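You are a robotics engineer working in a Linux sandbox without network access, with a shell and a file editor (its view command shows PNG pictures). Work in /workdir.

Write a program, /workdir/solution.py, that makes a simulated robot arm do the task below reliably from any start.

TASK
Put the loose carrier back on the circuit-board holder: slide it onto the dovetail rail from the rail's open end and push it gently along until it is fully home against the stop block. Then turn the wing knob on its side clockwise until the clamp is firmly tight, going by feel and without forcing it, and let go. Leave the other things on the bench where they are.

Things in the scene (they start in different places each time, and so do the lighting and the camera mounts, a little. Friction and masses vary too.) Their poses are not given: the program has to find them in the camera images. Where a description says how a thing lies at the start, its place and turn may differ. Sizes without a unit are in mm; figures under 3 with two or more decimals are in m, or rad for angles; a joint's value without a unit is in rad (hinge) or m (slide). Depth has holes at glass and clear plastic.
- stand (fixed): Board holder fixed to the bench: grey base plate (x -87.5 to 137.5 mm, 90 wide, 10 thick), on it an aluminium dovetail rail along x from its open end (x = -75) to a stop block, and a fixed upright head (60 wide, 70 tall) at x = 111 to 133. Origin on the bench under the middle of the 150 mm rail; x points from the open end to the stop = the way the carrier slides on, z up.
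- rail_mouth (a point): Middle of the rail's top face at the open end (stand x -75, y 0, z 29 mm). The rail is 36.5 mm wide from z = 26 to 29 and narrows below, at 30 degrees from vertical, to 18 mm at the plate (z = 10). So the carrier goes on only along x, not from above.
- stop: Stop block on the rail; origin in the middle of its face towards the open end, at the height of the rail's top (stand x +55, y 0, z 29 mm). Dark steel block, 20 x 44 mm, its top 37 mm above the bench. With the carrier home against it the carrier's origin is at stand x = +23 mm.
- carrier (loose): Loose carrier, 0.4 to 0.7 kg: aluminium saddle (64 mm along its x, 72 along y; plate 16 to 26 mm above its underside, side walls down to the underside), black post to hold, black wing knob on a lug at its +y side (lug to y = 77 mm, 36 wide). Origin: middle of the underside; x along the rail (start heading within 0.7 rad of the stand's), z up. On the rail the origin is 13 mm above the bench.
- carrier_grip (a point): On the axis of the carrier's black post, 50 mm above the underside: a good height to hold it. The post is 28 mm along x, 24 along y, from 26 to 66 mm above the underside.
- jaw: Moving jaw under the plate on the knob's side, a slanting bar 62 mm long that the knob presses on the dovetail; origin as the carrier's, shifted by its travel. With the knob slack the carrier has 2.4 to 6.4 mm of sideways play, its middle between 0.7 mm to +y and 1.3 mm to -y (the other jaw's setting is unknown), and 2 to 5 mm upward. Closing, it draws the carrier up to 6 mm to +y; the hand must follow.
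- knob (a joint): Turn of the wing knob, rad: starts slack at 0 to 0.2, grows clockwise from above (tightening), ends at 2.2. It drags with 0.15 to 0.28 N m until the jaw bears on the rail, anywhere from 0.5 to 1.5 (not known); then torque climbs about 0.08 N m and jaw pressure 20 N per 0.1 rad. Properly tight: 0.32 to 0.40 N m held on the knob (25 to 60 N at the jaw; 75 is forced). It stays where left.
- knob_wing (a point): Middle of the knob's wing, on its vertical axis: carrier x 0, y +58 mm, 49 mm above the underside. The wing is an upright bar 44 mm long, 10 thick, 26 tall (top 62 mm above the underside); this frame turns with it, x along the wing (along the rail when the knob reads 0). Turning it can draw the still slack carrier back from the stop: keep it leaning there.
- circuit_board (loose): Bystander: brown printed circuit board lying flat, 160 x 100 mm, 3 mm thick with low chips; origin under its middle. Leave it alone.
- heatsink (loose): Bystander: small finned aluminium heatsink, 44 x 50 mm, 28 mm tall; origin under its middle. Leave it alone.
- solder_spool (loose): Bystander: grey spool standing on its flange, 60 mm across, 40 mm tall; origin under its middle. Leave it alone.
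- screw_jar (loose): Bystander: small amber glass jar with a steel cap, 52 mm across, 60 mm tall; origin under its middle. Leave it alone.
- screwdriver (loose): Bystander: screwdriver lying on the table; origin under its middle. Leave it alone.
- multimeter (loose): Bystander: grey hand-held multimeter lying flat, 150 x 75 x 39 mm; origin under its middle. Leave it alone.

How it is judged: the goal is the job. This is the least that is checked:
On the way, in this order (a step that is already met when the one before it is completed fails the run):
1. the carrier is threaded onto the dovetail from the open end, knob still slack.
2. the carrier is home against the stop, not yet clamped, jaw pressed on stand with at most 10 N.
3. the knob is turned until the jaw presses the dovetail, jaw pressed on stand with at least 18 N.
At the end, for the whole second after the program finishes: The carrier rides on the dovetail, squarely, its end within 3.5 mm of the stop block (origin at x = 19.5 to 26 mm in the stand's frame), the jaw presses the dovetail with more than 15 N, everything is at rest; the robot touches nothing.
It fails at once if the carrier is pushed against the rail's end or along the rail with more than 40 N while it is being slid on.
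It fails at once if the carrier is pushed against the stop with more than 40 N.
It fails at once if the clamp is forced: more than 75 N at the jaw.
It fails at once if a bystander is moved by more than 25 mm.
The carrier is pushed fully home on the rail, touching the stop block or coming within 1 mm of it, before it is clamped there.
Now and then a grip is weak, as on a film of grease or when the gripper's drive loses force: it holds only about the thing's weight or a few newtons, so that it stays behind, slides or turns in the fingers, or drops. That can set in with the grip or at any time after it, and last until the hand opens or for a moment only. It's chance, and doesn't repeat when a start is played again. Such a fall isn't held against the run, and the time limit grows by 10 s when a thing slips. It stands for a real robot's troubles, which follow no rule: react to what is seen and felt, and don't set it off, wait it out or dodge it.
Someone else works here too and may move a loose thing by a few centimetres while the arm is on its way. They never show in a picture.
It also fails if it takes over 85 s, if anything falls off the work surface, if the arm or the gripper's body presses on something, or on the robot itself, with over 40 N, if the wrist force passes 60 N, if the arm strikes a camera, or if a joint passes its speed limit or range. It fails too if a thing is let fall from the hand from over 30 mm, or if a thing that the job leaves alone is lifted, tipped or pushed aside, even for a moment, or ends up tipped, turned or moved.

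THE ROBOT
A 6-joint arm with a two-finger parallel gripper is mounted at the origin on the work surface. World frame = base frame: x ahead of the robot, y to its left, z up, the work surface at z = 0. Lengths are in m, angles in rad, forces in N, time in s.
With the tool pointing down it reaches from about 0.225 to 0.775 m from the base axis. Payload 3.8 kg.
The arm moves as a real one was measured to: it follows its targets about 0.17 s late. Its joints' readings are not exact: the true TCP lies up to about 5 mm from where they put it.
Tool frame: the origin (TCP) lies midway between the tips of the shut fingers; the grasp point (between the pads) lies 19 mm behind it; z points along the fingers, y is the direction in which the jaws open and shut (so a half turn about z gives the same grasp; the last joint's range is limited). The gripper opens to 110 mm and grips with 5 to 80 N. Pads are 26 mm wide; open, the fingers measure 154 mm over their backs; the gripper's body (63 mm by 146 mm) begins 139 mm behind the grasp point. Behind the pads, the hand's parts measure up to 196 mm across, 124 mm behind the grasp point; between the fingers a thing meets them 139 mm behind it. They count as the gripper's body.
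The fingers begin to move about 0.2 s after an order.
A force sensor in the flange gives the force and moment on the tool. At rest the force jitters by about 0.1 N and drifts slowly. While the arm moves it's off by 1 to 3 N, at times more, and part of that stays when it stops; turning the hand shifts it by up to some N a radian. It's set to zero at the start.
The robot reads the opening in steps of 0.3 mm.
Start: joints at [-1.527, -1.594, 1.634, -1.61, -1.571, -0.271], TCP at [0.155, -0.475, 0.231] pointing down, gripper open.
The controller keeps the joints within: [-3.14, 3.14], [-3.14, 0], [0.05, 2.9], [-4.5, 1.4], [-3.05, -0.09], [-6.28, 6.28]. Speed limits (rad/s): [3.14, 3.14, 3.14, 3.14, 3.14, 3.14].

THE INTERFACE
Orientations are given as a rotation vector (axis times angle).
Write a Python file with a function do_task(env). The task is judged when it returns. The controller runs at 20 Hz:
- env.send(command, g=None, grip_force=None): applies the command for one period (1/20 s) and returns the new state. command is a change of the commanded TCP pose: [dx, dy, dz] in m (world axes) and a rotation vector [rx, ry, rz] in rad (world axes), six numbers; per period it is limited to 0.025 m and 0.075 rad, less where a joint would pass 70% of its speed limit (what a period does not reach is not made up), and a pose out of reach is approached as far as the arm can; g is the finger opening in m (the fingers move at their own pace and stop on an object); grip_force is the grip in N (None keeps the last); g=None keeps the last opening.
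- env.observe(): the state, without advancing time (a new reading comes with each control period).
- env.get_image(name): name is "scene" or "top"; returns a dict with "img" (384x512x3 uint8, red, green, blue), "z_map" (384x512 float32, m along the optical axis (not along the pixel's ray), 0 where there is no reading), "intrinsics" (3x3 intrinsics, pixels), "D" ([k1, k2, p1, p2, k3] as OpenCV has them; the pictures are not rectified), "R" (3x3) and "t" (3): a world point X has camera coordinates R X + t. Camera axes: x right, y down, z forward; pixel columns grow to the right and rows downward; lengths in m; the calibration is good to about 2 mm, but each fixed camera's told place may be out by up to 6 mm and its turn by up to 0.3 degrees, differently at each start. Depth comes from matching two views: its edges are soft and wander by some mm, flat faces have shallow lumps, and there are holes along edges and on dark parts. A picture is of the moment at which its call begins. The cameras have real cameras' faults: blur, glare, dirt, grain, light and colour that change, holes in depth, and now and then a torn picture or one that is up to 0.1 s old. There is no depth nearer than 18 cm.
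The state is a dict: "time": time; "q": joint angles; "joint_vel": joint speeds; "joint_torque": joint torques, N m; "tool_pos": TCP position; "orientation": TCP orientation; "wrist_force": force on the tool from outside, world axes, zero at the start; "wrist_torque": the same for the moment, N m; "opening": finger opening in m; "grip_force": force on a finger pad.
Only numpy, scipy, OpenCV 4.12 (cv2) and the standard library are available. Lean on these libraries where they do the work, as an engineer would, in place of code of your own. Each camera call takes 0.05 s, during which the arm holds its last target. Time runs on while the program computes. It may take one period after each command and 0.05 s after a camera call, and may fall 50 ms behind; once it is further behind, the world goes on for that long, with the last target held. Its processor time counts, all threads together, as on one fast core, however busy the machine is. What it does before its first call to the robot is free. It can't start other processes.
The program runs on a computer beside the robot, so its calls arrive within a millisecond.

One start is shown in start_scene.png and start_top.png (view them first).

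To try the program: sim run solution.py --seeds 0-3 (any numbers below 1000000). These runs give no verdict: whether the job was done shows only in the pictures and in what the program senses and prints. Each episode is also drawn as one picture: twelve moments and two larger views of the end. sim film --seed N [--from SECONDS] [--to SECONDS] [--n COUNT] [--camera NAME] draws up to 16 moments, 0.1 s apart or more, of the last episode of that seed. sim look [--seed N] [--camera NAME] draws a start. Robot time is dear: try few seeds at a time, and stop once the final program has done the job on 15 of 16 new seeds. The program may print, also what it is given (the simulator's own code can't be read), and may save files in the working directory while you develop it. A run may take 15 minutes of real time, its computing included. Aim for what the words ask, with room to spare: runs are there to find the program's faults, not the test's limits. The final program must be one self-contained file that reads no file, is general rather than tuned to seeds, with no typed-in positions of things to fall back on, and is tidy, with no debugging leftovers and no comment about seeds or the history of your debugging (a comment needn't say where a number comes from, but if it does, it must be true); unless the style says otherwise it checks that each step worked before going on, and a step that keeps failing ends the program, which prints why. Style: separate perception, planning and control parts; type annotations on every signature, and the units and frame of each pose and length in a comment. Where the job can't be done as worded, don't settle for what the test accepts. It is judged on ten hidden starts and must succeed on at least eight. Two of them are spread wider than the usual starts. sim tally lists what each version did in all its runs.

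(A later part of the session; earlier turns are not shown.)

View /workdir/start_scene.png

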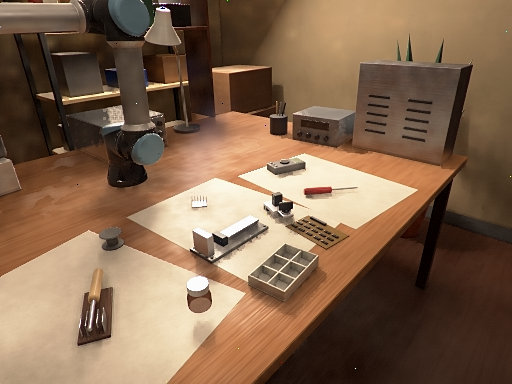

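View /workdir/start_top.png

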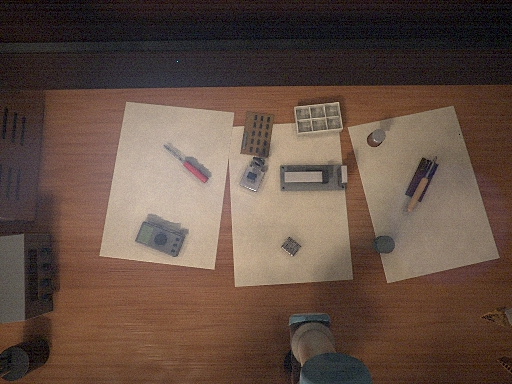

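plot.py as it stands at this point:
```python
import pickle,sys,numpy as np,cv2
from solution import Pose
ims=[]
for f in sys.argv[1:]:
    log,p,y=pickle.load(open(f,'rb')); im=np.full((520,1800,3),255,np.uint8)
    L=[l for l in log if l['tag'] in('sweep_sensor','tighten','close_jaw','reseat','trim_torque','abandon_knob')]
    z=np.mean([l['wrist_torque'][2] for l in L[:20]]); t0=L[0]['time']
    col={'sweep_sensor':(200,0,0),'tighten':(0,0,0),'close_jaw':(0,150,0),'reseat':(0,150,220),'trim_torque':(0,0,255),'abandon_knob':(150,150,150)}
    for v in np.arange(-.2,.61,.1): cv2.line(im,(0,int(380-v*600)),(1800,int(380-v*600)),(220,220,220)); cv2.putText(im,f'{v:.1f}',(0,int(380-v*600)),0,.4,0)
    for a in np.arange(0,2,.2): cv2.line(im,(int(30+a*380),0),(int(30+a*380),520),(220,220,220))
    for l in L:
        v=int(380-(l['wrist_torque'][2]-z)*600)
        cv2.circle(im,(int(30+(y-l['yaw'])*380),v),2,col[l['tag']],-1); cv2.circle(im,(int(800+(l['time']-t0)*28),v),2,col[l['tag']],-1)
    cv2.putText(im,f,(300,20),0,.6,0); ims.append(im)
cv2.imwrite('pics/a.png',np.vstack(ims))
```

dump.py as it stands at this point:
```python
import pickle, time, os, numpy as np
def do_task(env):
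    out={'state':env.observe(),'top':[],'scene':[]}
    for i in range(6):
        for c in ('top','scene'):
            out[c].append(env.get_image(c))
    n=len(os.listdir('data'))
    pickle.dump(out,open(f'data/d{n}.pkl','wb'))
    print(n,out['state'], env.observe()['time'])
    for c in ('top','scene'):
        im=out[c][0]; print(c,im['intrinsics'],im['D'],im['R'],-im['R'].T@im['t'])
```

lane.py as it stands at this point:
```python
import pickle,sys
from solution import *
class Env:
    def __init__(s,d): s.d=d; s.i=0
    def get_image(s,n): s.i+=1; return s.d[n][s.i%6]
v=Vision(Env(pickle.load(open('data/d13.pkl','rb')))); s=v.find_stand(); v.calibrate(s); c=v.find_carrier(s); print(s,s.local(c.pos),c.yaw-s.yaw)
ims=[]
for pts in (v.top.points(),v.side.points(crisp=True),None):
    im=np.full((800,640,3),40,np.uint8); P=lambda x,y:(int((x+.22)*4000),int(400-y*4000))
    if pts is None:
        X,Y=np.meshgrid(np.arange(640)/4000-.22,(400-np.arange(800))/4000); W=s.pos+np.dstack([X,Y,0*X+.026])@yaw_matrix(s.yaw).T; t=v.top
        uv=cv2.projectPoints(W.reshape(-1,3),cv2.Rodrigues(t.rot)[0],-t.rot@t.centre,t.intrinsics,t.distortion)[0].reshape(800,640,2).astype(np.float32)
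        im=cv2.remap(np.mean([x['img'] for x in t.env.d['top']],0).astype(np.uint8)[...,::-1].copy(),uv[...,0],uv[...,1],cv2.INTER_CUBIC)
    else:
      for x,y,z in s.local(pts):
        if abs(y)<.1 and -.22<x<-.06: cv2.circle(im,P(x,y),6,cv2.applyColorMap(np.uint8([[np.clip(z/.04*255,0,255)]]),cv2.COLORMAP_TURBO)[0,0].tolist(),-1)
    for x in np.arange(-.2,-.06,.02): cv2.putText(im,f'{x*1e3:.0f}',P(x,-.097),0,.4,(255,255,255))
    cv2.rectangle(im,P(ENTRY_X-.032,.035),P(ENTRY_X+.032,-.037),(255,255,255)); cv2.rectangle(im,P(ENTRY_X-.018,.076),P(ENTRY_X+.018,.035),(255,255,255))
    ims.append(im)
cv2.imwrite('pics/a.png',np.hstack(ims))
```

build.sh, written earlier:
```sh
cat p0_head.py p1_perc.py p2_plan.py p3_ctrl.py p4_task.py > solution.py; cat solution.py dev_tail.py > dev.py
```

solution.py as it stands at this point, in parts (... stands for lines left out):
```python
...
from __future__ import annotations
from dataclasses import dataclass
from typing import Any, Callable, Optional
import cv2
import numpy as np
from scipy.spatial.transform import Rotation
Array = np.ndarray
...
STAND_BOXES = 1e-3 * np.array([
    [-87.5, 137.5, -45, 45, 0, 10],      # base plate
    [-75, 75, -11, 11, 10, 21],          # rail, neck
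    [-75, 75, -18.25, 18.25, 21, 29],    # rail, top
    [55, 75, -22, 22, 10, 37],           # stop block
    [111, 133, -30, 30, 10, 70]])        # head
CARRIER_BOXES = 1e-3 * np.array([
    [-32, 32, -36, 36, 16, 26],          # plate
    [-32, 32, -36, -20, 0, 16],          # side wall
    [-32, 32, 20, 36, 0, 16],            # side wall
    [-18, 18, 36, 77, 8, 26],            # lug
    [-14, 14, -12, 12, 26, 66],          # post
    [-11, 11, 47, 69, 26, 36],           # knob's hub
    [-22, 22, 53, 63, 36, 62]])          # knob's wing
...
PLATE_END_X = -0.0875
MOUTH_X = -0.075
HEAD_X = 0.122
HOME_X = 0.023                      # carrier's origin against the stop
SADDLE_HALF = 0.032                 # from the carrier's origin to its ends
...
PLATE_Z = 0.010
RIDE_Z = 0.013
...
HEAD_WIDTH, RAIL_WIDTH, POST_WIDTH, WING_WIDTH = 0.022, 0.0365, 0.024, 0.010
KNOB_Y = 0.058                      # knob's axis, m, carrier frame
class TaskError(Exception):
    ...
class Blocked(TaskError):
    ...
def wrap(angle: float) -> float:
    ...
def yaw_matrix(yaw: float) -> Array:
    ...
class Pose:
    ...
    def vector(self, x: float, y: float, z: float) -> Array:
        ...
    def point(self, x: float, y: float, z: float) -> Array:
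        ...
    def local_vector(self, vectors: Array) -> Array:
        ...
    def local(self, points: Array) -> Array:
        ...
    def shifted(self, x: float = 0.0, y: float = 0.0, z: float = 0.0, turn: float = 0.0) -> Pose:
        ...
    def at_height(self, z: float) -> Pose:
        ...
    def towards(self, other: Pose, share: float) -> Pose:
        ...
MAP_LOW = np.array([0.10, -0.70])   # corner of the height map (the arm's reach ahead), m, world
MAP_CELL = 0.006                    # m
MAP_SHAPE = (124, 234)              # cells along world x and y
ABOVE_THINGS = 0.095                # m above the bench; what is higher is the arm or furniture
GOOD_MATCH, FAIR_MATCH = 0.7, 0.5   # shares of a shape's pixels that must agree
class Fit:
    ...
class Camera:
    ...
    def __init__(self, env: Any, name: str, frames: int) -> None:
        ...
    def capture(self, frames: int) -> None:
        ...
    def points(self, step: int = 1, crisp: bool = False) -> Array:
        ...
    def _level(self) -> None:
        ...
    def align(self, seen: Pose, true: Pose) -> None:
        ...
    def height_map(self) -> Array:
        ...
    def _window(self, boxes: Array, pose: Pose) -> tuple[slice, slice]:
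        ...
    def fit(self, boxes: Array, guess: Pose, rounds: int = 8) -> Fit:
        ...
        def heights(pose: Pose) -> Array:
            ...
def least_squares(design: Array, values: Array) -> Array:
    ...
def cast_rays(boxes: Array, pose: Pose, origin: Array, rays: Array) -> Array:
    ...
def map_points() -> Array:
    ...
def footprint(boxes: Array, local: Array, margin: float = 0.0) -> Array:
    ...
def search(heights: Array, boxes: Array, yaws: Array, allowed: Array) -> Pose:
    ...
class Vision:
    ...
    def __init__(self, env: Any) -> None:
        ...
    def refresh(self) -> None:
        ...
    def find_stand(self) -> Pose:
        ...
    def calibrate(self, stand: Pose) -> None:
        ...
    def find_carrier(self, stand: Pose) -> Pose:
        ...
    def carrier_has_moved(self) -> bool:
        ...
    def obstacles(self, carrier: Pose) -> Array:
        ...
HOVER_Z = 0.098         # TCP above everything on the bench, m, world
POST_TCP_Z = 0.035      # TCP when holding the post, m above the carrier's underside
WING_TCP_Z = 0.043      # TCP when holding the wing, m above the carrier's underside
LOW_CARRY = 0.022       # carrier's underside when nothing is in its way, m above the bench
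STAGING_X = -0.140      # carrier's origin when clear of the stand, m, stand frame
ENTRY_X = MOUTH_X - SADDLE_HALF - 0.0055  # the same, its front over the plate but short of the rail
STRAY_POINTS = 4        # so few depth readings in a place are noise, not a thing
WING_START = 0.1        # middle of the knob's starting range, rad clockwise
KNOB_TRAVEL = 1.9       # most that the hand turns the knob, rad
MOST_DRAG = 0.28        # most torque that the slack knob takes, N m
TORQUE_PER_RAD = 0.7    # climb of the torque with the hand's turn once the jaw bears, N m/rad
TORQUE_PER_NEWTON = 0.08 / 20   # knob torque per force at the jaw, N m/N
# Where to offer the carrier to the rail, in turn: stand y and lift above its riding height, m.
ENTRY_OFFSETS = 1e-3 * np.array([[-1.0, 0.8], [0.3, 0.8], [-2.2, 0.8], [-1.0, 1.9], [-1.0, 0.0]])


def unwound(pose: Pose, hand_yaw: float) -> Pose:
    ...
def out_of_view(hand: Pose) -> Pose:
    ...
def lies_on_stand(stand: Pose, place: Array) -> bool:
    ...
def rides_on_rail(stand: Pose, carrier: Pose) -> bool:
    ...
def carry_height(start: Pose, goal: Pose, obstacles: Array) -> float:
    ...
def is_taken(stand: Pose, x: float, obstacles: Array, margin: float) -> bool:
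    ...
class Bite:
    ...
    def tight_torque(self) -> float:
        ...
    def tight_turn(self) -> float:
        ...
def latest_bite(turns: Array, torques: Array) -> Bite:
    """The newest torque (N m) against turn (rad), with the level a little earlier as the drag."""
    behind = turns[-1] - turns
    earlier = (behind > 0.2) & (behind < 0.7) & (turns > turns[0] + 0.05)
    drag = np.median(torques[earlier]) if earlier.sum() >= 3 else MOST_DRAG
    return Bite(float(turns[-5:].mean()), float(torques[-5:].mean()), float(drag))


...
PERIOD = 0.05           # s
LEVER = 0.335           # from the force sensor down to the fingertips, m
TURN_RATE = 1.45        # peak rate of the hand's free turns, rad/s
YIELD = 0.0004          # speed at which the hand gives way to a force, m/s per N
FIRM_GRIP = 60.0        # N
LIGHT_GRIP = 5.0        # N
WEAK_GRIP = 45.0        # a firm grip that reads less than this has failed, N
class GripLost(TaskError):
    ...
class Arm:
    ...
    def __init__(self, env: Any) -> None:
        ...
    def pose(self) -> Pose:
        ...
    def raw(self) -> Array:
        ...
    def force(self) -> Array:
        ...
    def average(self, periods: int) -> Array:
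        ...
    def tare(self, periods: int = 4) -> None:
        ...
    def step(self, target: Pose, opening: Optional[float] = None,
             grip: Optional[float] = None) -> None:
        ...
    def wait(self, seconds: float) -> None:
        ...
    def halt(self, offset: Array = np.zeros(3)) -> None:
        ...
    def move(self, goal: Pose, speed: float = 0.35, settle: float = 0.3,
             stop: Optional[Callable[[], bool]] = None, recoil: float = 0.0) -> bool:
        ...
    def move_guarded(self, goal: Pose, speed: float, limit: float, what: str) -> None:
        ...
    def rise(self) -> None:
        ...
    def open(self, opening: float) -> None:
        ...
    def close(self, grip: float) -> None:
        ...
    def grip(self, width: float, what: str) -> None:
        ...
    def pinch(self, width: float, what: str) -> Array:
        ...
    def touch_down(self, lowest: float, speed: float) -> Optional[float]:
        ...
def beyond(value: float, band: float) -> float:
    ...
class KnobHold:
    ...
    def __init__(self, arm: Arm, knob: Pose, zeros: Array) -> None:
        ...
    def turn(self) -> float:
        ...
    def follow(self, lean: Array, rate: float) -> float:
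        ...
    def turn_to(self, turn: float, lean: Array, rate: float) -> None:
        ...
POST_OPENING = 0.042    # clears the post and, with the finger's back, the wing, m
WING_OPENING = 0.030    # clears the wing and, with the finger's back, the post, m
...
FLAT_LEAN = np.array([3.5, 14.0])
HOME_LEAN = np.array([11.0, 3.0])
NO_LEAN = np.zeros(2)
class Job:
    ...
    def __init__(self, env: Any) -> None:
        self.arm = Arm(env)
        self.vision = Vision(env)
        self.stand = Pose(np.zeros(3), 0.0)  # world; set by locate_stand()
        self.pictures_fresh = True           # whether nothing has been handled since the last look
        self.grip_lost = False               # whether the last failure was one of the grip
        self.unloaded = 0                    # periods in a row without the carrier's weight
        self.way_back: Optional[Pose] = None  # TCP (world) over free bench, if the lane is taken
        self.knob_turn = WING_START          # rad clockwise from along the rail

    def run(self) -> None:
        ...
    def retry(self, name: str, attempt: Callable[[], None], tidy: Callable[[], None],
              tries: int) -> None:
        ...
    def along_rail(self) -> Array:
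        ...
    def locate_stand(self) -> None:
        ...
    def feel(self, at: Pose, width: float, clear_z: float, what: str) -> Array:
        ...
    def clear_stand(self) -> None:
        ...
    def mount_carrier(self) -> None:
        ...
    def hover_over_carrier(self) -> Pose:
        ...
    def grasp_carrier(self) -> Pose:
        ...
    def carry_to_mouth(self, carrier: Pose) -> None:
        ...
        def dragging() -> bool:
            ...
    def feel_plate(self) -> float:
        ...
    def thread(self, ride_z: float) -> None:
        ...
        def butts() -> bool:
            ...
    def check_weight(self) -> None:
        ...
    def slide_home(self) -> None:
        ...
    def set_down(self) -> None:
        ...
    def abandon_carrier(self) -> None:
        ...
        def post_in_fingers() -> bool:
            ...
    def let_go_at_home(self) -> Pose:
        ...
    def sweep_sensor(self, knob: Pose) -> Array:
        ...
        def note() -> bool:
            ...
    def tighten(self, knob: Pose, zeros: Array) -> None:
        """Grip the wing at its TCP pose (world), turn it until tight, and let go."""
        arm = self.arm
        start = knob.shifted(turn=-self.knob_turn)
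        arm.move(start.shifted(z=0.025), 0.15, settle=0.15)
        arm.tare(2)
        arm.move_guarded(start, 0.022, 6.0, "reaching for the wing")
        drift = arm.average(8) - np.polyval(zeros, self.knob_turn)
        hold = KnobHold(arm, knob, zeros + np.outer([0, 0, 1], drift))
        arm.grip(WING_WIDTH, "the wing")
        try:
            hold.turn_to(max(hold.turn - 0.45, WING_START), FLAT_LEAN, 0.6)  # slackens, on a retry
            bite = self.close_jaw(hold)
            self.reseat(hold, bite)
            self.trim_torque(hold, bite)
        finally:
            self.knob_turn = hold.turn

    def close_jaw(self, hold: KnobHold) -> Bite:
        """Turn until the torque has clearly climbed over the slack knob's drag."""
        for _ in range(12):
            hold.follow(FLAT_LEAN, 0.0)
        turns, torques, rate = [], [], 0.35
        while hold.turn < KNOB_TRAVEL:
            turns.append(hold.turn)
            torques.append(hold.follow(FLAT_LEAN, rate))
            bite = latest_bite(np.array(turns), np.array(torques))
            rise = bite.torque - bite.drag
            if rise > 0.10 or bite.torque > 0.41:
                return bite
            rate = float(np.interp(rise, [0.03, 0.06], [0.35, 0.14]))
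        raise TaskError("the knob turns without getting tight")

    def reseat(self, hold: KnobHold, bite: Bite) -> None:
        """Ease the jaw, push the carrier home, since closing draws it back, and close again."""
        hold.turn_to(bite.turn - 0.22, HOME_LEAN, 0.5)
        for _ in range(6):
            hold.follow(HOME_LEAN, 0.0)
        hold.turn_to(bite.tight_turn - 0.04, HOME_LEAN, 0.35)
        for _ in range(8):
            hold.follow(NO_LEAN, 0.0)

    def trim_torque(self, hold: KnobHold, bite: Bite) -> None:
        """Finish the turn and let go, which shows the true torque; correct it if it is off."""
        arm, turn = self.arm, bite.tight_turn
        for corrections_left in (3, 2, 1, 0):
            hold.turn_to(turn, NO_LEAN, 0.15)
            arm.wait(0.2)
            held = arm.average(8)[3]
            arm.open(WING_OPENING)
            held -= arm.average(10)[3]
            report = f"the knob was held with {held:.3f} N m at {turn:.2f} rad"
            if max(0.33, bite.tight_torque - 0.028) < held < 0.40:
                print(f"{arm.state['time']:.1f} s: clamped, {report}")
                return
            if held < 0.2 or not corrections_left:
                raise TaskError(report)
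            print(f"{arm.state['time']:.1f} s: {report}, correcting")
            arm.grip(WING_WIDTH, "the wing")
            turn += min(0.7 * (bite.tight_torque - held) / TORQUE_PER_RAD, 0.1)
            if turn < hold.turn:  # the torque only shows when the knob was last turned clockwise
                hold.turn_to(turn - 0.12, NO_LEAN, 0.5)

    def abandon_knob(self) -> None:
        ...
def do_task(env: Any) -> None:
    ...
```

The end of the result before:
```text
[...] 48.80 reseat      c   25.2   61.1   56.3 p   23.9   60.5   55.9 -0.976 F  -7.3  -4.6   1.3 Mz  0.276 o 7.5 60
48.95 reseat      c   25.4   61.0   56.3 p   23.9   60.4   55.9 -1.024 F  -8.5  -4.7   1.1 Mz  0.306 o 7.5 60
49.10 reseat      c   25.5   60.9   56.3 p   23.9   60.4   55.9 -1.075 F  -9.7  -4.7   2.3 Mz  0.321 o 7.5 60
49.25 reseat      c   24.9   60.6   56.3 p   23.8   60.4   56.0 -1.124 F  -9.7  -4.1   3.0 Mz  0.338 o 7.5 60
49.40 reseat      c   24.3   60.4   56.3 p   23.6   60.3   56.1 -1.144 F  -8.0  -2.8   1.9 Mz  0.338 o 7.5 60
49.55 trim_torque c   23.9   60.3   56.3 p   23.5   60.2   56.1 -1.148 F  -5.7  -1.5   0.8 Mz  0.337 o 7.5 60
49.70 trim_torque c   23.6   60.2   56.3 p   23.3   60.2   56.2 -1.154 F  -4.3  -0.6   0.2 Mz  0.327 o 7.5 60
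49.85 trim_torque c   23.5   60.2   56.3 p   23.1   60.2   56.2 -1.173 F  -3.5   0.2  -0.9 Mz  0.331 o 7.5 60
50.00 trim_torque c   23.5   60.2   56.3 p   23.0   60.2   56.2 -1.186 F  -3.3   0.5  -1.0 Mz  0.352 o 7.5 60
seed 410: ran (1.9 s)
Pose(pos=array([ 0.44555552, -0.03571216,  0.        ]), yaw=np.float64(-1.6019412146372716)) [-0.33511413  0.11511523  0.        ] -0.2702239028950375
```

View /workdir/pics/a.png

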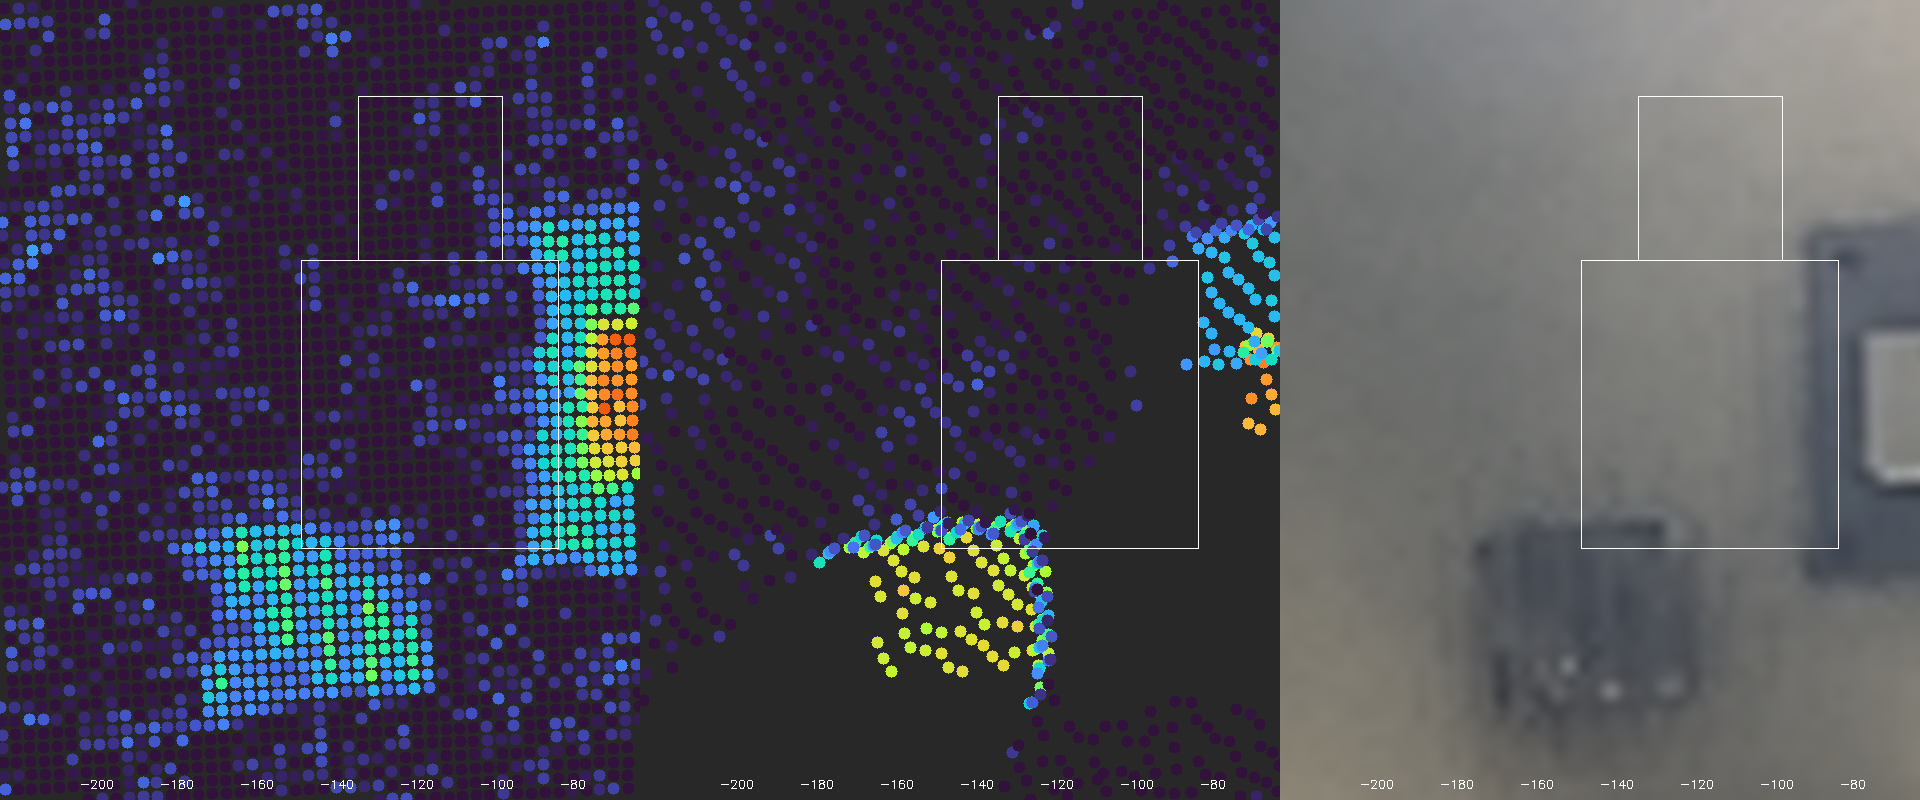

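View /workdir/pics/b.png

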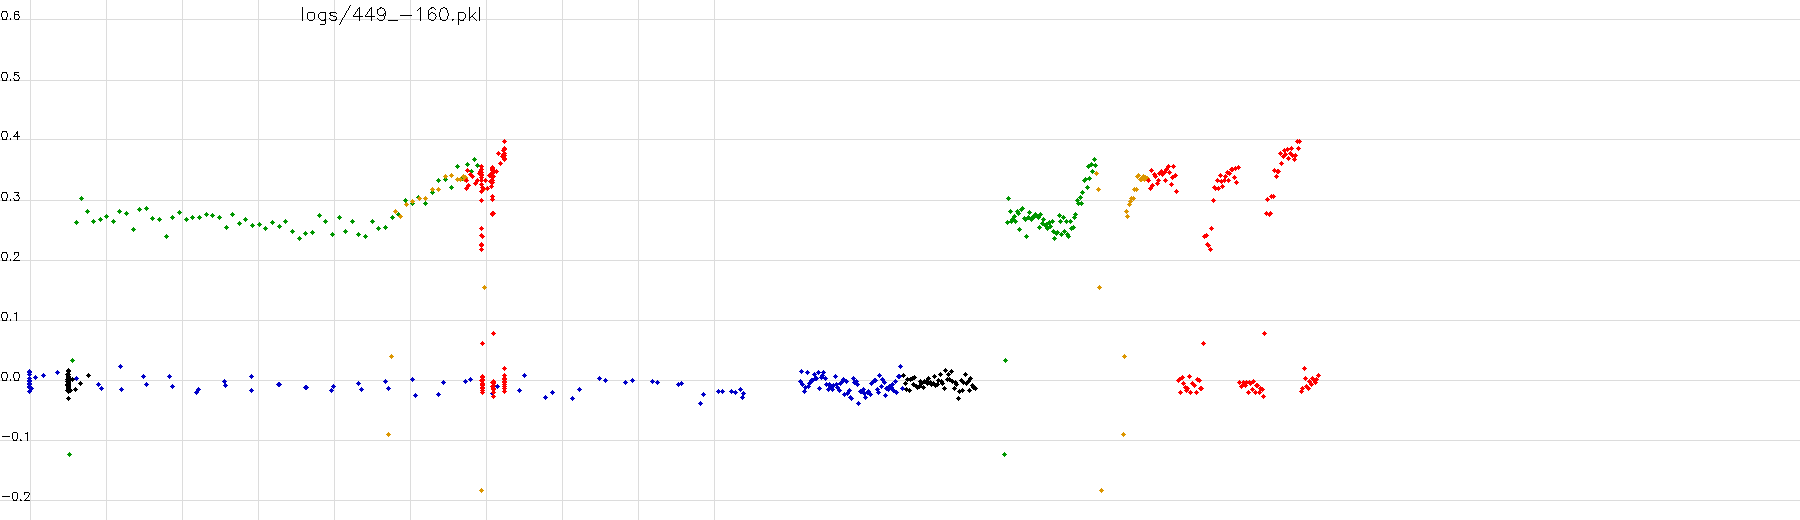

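```bash
cd /workdir; mk(){ (cat solution.py fault_tail.py; echo "NAME='$1';TAG='$2';COND=lambda j,x:$3;HIDE=$4;EXTRA=$5") > f_$1.py; }
python3 - <<'E'
def sub(s,a,b):
    assert s.count(a)==1,a
    return s.replace(a,b)
s=open('p2_plan.py').read()
s=sub(s,"(turns > turns[0] + 0.05)","(turns > turns[0] + WIND_UP)")
s=sub(s,"MOST_DRAG = 0.28 ","WIND_UP = 0.2           # most that the pads give before the knob follows a reversal, rad\nMOST_DRAG = 0.28 ")
open('p2_plan.py','w').write(s)
s=open('p4_task.py').read()
s=sub(s,'''            if rise > 0.10 or bite.torque > 0.41:
                return bite
''','''            climbed = rise > 0.10 and bite.torque > 0.32 and bite.turn > self.loose_until
            if climbed or bite.torque > 0.41:
                return bite
''')
s=sub(s,"bite.turn - 0.22, HOME_LEAN","bite.turn - 0.28, HOME_LEAN")
s=sub(s,"hold.turn_to(turn - 0.12, NO_LEAN, 0.5)","hold.turn_to(turn - WIND_UP, NO_LEAN, 0.5)\n                hold.turn_to(turn - 0.04, NO_LEAN, 0.35)")
s=sub(s,'''            if held < 0.2 or not corrections_left:
''','''            if 0.2 < held < 0.31:
                self.loose_until = turn
            if held < 0.31 or not corrections_left:
''')
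s=sub(s,"        self.knob_turn = WING_START ","        self.loose_until = 0.0               # turn at which the clamp proved still loose, rad\n        self.knob_turn = WING_START ")
s=sub(s,"max(hold.turn - 0.45, WING_START)","max(hold.turn - 0.55, WING_START)")
open('p4_task.py','w').write(s)
E
sh build.sh; awk 'length>100{print FILENAME": "FNR}' solution.py; rm -f logs/*; mk soft close_jaw True True 0.006; sim run f_soft.py --seeds 408;  sim run dev.py --seeds 409; python3 plot.py logs/*
```

View /workdir/pics/a.png

```text
seed 408: ran (63.74 s, 0.94 s of it while the program computed)
  peaks (forces smoothed over 0.04 s; joint_speed as a share of its limit): {'wrist_N': 19.07, 'joint_speed': 0.56}; upsets: ['carrier was moved 26 mm at 12.2 s']
  printed:
    13.2 s: the carrier has been moved, looking again
    FAULT 43.8 0.02267916579064128
    52.8 s: the knob was held with 0.317 N m at 1.41 rad, correcting
    55.2 s: the knob was held with 0.528 N m at 1.47 rad, correcting
    58.6 s: the knob was held with 0.446 N m at 1.32 rad, correcting
    61.9 s: clamped, the knob was held with 0.392 N m at 1.26 rad
    done at 62.4
seed 408 drawn, picture: /workdir/pics/film_101_408.png
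1 run
seed 409: ran (53.07 s, 0.62 s of it while the program computed)
  peaks (forces smoothed over 0.04 s; joint_speed as a share of its limit): {'wrist_N': 16.74, 'joint_speed': 0.56}
  printed:
    43.7 s: the knob was held with 0.349 N m at 0.67 rad, correcting
    45.9 s: clamped, the knob was held with 0.385 N m at 0.70 rad
    done at 46.5
    post x 22.35089435353049
    logs/462_18.pkl
seed 409 drawn, picture: /workdir/pics/film_102_409.png
1 run
```

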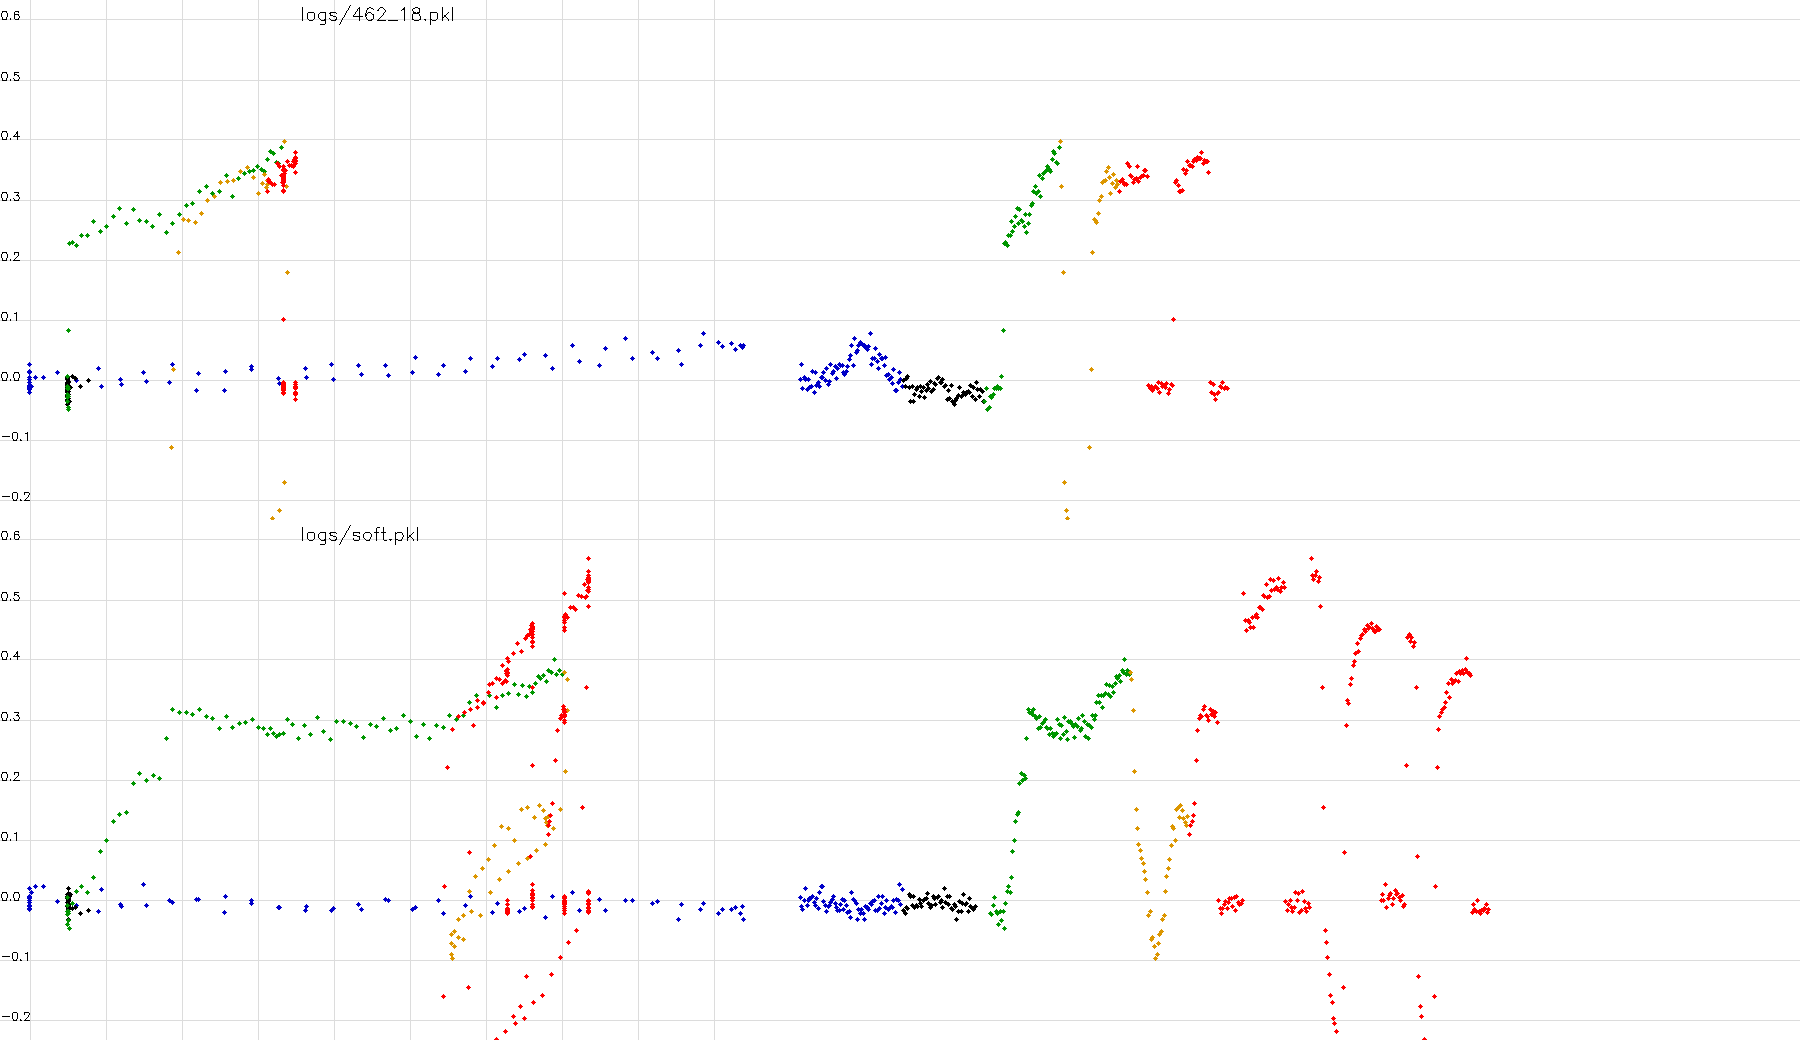

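```bash
cd /workdir; python3 - <<'E'
def sub(s,a,b):
    assert s.count(a)==1,a
    return s.replace(a,b)
s=open('p4_task.py').read()
s=sub(s,"            held -= arm.average(10)[3]\n","            zero = arm.average(10)[3]\n            held -= zero\n")
s=sub(s,'''            arm.grip(WING_WIDTH, "the wing")
            turn +=''','''            arm.grip(WING_WIDTH, "the wing")
            held = max(held, arm.average(4)[3] - zero)  # closing pulls a lagging wing round
            turn +=''')
open('p4_task.py','w').write(s)
E
sh build.sh; awk 'length>100{print FILENAME": "FNR}' solution.py; sim run solution.py --seeds 500-507 | grep -v drawn
```

```text
seed 500: ran (24.55 s, 1.8 s of it while the program computed)
  peaks (forces smoothed over 0.04 s; joint_speed as a share of its limit): {'wrist_N': 8.33, 'joint_speed': 0.55}; upsets: ['carrier was moved 22 mm at 13.3 s']
  printed:
    14.0 s: the carrier has been moved, looking again
    21.8 s, mounting the carrier: a thing stands where the carrier must be to meet the rail
    Giving up: a thing stands where the carrier must be to meet the rail
seed 501: ran (50.61 s, 1.16 s of it while the program computed)
  peaks (forces smoothed over 0.04 s; joint_speed as a share of its limit): {'wrist_N': 15.71, 'joint_speed': 0.52}
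  printed:
    48.8 s: clamped, the knob was held with 0.379 N m at 0.90 rad
seed 502: ran (52.43 s, 1.53 s of it while the program computed)
  peaks (forces smoothed over 0.04 s; joint_speed as a share of its limit): {'wrist_N': 16.45, 'joint_speed': 0.53}; upsets: ['carrier was moved 20 mm at 7.7 s']
  printed:
    13.7 s: the carrier has been moved, looking again
    50.6 s: clamped, the knob was held with 0.371 N m at 1.17 rad
seed 503: ran (53.48 s, 1.52 s of it while the program computed)
  peaks (forces smoothed over 0.04 s; joint_speed as a share of its limit): {'wrist_N': 16.18, 'joint_speed': 0.53}
  printed:
    26.4 s: the carrier butts against the rail's end
    49.2 s: the knob was held with 0.340 N m at 0.94 rad, correcting
    51.6 s: clamped, the knob was held with 0.367 N m at 0.98 rad
seed 504: ran (47.18 s, 0.63 s of it while the program computed)
  peaks (forces smoothed over 0.04 s; joint_speed as a share of its limit): {'wrist_N': 16.67, 'joint_speed': 0.53}
  printed:
    45.3 s: clamped, the knob was held with 0.371 N m at 0.73 rad
seed 505: ran (58.28 s, 1.08 s of it while the program computed)
  peaks (forces smoothed over 0.04 s; joint_speed as a share of its limit): {'wrist_N': 16.33, 'joint_speed': 0.52}
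  printed:
    17.2 s, mounting the carrier: the grip on the post is weak
    56.4 s: clamped, the knob was held with 0.358 N m at 0.95 rad
seed 506: ran (52.79 s, 1.54 s of it while the program computed)
  peaks (forces smoothed over 0.04 s; joint_speed as a share of its limit): {'wrist_N': 16.52, 'joint_speed': 0.56}; upsets: ['carrier was moved 34 mm at 12.9 s']
  printed:
    13.8 s: the carrier has been moved, looking again
    50.9 s: clamped, the knob was held with 0.364 N m at 1.13 rad
seed 507: ran (48.47 s, 0.52 s of it while the program computed)
  peaks (forces smoothed over 0.04 s; joint_speed as a share of its limit): {'wrist_N': 16.24, 'joint_speed': 0.54}
  printed:
    46.6 s: clamped, the knob was held with 0.355 N m at 1.33 rad
8 run
```

```bash
cd /workdir; sim tally | tail -1; sim run dump.py --seeds 500 | head -1; ls data; sed -i 's/d13.pkl/d14.pkl/' lane.py; python3 lane.py
```

View /workdir/pics/a.png

```text
version 29, solution.py as it stands: 8 runs, on seeds 500-507; peak wrist force 17 N, highest fall 0 mm, largest shift of a thing to be left alone 0 mm
seed 500: ran (1.9 s)
d0.pkl
d1.pkl
d10.pkl
d11.pkl
d12.pkl
d13.pkl
d14.pkl
d2.pkl
d3.pkl
d4.pkl
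d5.pkl
d6.pkl
d7.pkl
d8.pkl
d9.pkl
Pose(pos=array([ 0.49351715, -0.1303171 ,  0.        ]), yaw=np.float64(-1.6298065434984297)) [-0.48664282 -0.01723924  0.        ] 0.6205896915512441
```

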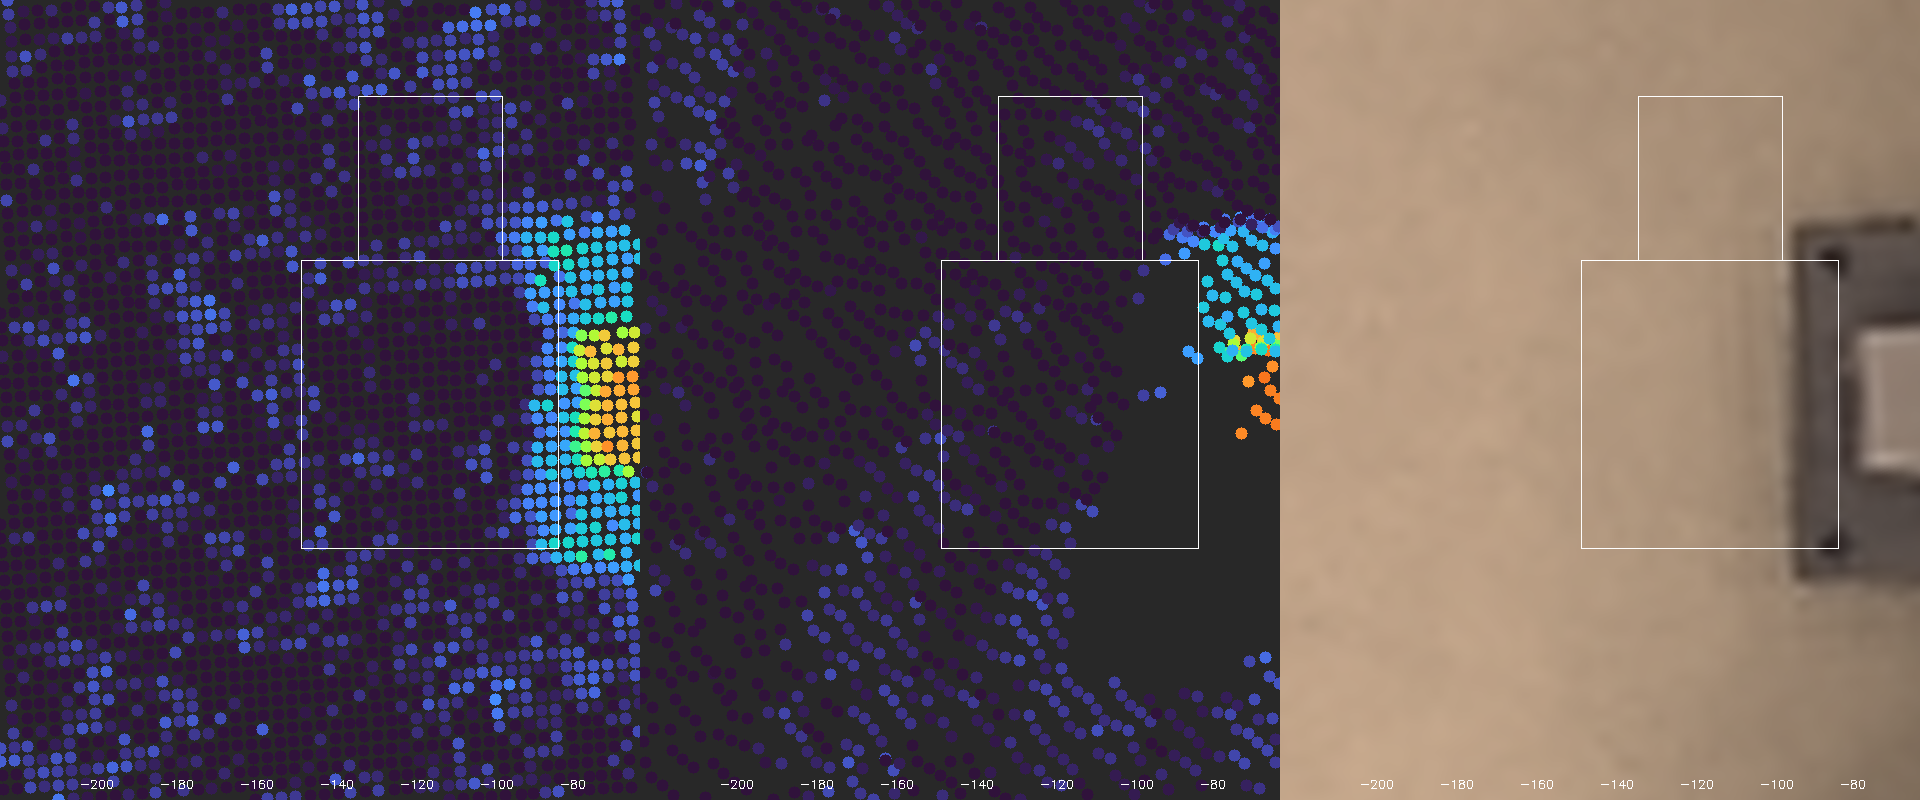

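```bash
cd /workdir; (cat solution.py; cat <<'E'


import pickle
class _Stop(Exception): pass
def _carry(s, carrier):
    pickle.dump(({c.name:(c.depth,c.rays,c.rot,c.centre) for c in (s.vision.top,s.vision.side)},s.stand.pos,s.stand.yaw,carrier.pos,carrier.yaw),open('s500.pkl','wb'))
    for n,p in (('top',s.vision.top.points()),('side',s.vision.side.points(crisp=True))):
        p=p[(p[:,2]>.012)&(p[:,2]<ABOVE_THINGS)]; p=p[footprint(STAND_BOXES,s.stand.local(p),.012)==0]
        q=p[footprint(CARRIER_BOXES,s.stand.shifted(ENTRY_X).local(p),-.002)>0]; print(n,len(q),(s.stand.local(q)*1e3).round()[:12].tolist())
    raise _Stop
Job.carry_to_mouth=_carry
_do=do_task
def do_task(env):
    try: _do(env)
    except _Stop: pass
E
) > f_500.py; sim run f_500.py --seeds 500
python3 - <<'E'
import pickle,cv2,numpy as np
d=pickle.load(open('s500.pkl','rb'))[0]; T=[]
for n,(z,r,R,c) in d.items():
    h=((r*z[...,None])@R+c)[...,2]; o=cv2.applyColorMap(np.clip(h/.095*255,0,255).astype(np.uint8),cv2.COLORMAP_TURBO); o[h>.095]=255; o[z==0]=0
    T.append(cv2.resize(o[80:300,130:400],None,fx=3.4,fy=3.4,interpolation=cv2.INTER_NEAREST))
cv2.imwrite('pics/a.png',np.hstack(T))
E
```

View /workdir/pics/a.png

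```text
seed 500: ran (22.55 s, 1.3 s of it while the program computed)
  peaks (forces smoothed over 0.04 s; joint_speed as a share of its limit): {'wrist_N': 6.81, 'joint_speed': 0.55}; upsets: ['carrier was moved 22 mm at 12.8 s']
  printed:
    13.6 s: the carrier has been moved, looking again
    top 8 [[-139.0, -6.0, 13.0], [-135.0, -5.0, 14.0], [-133.0, -6.0, 24.0], [-126.0, -11.0, 55.0], [-111.0, -11.0, 16.0], [-109.0, -12.0, 30.0], [-105.0, -11.0, 21.0], [-102.0, -11.0, 24.0]]
    side 0 []
seed 500 drawn, picture: /workdir/pics/film_112_500.png
1 run
```

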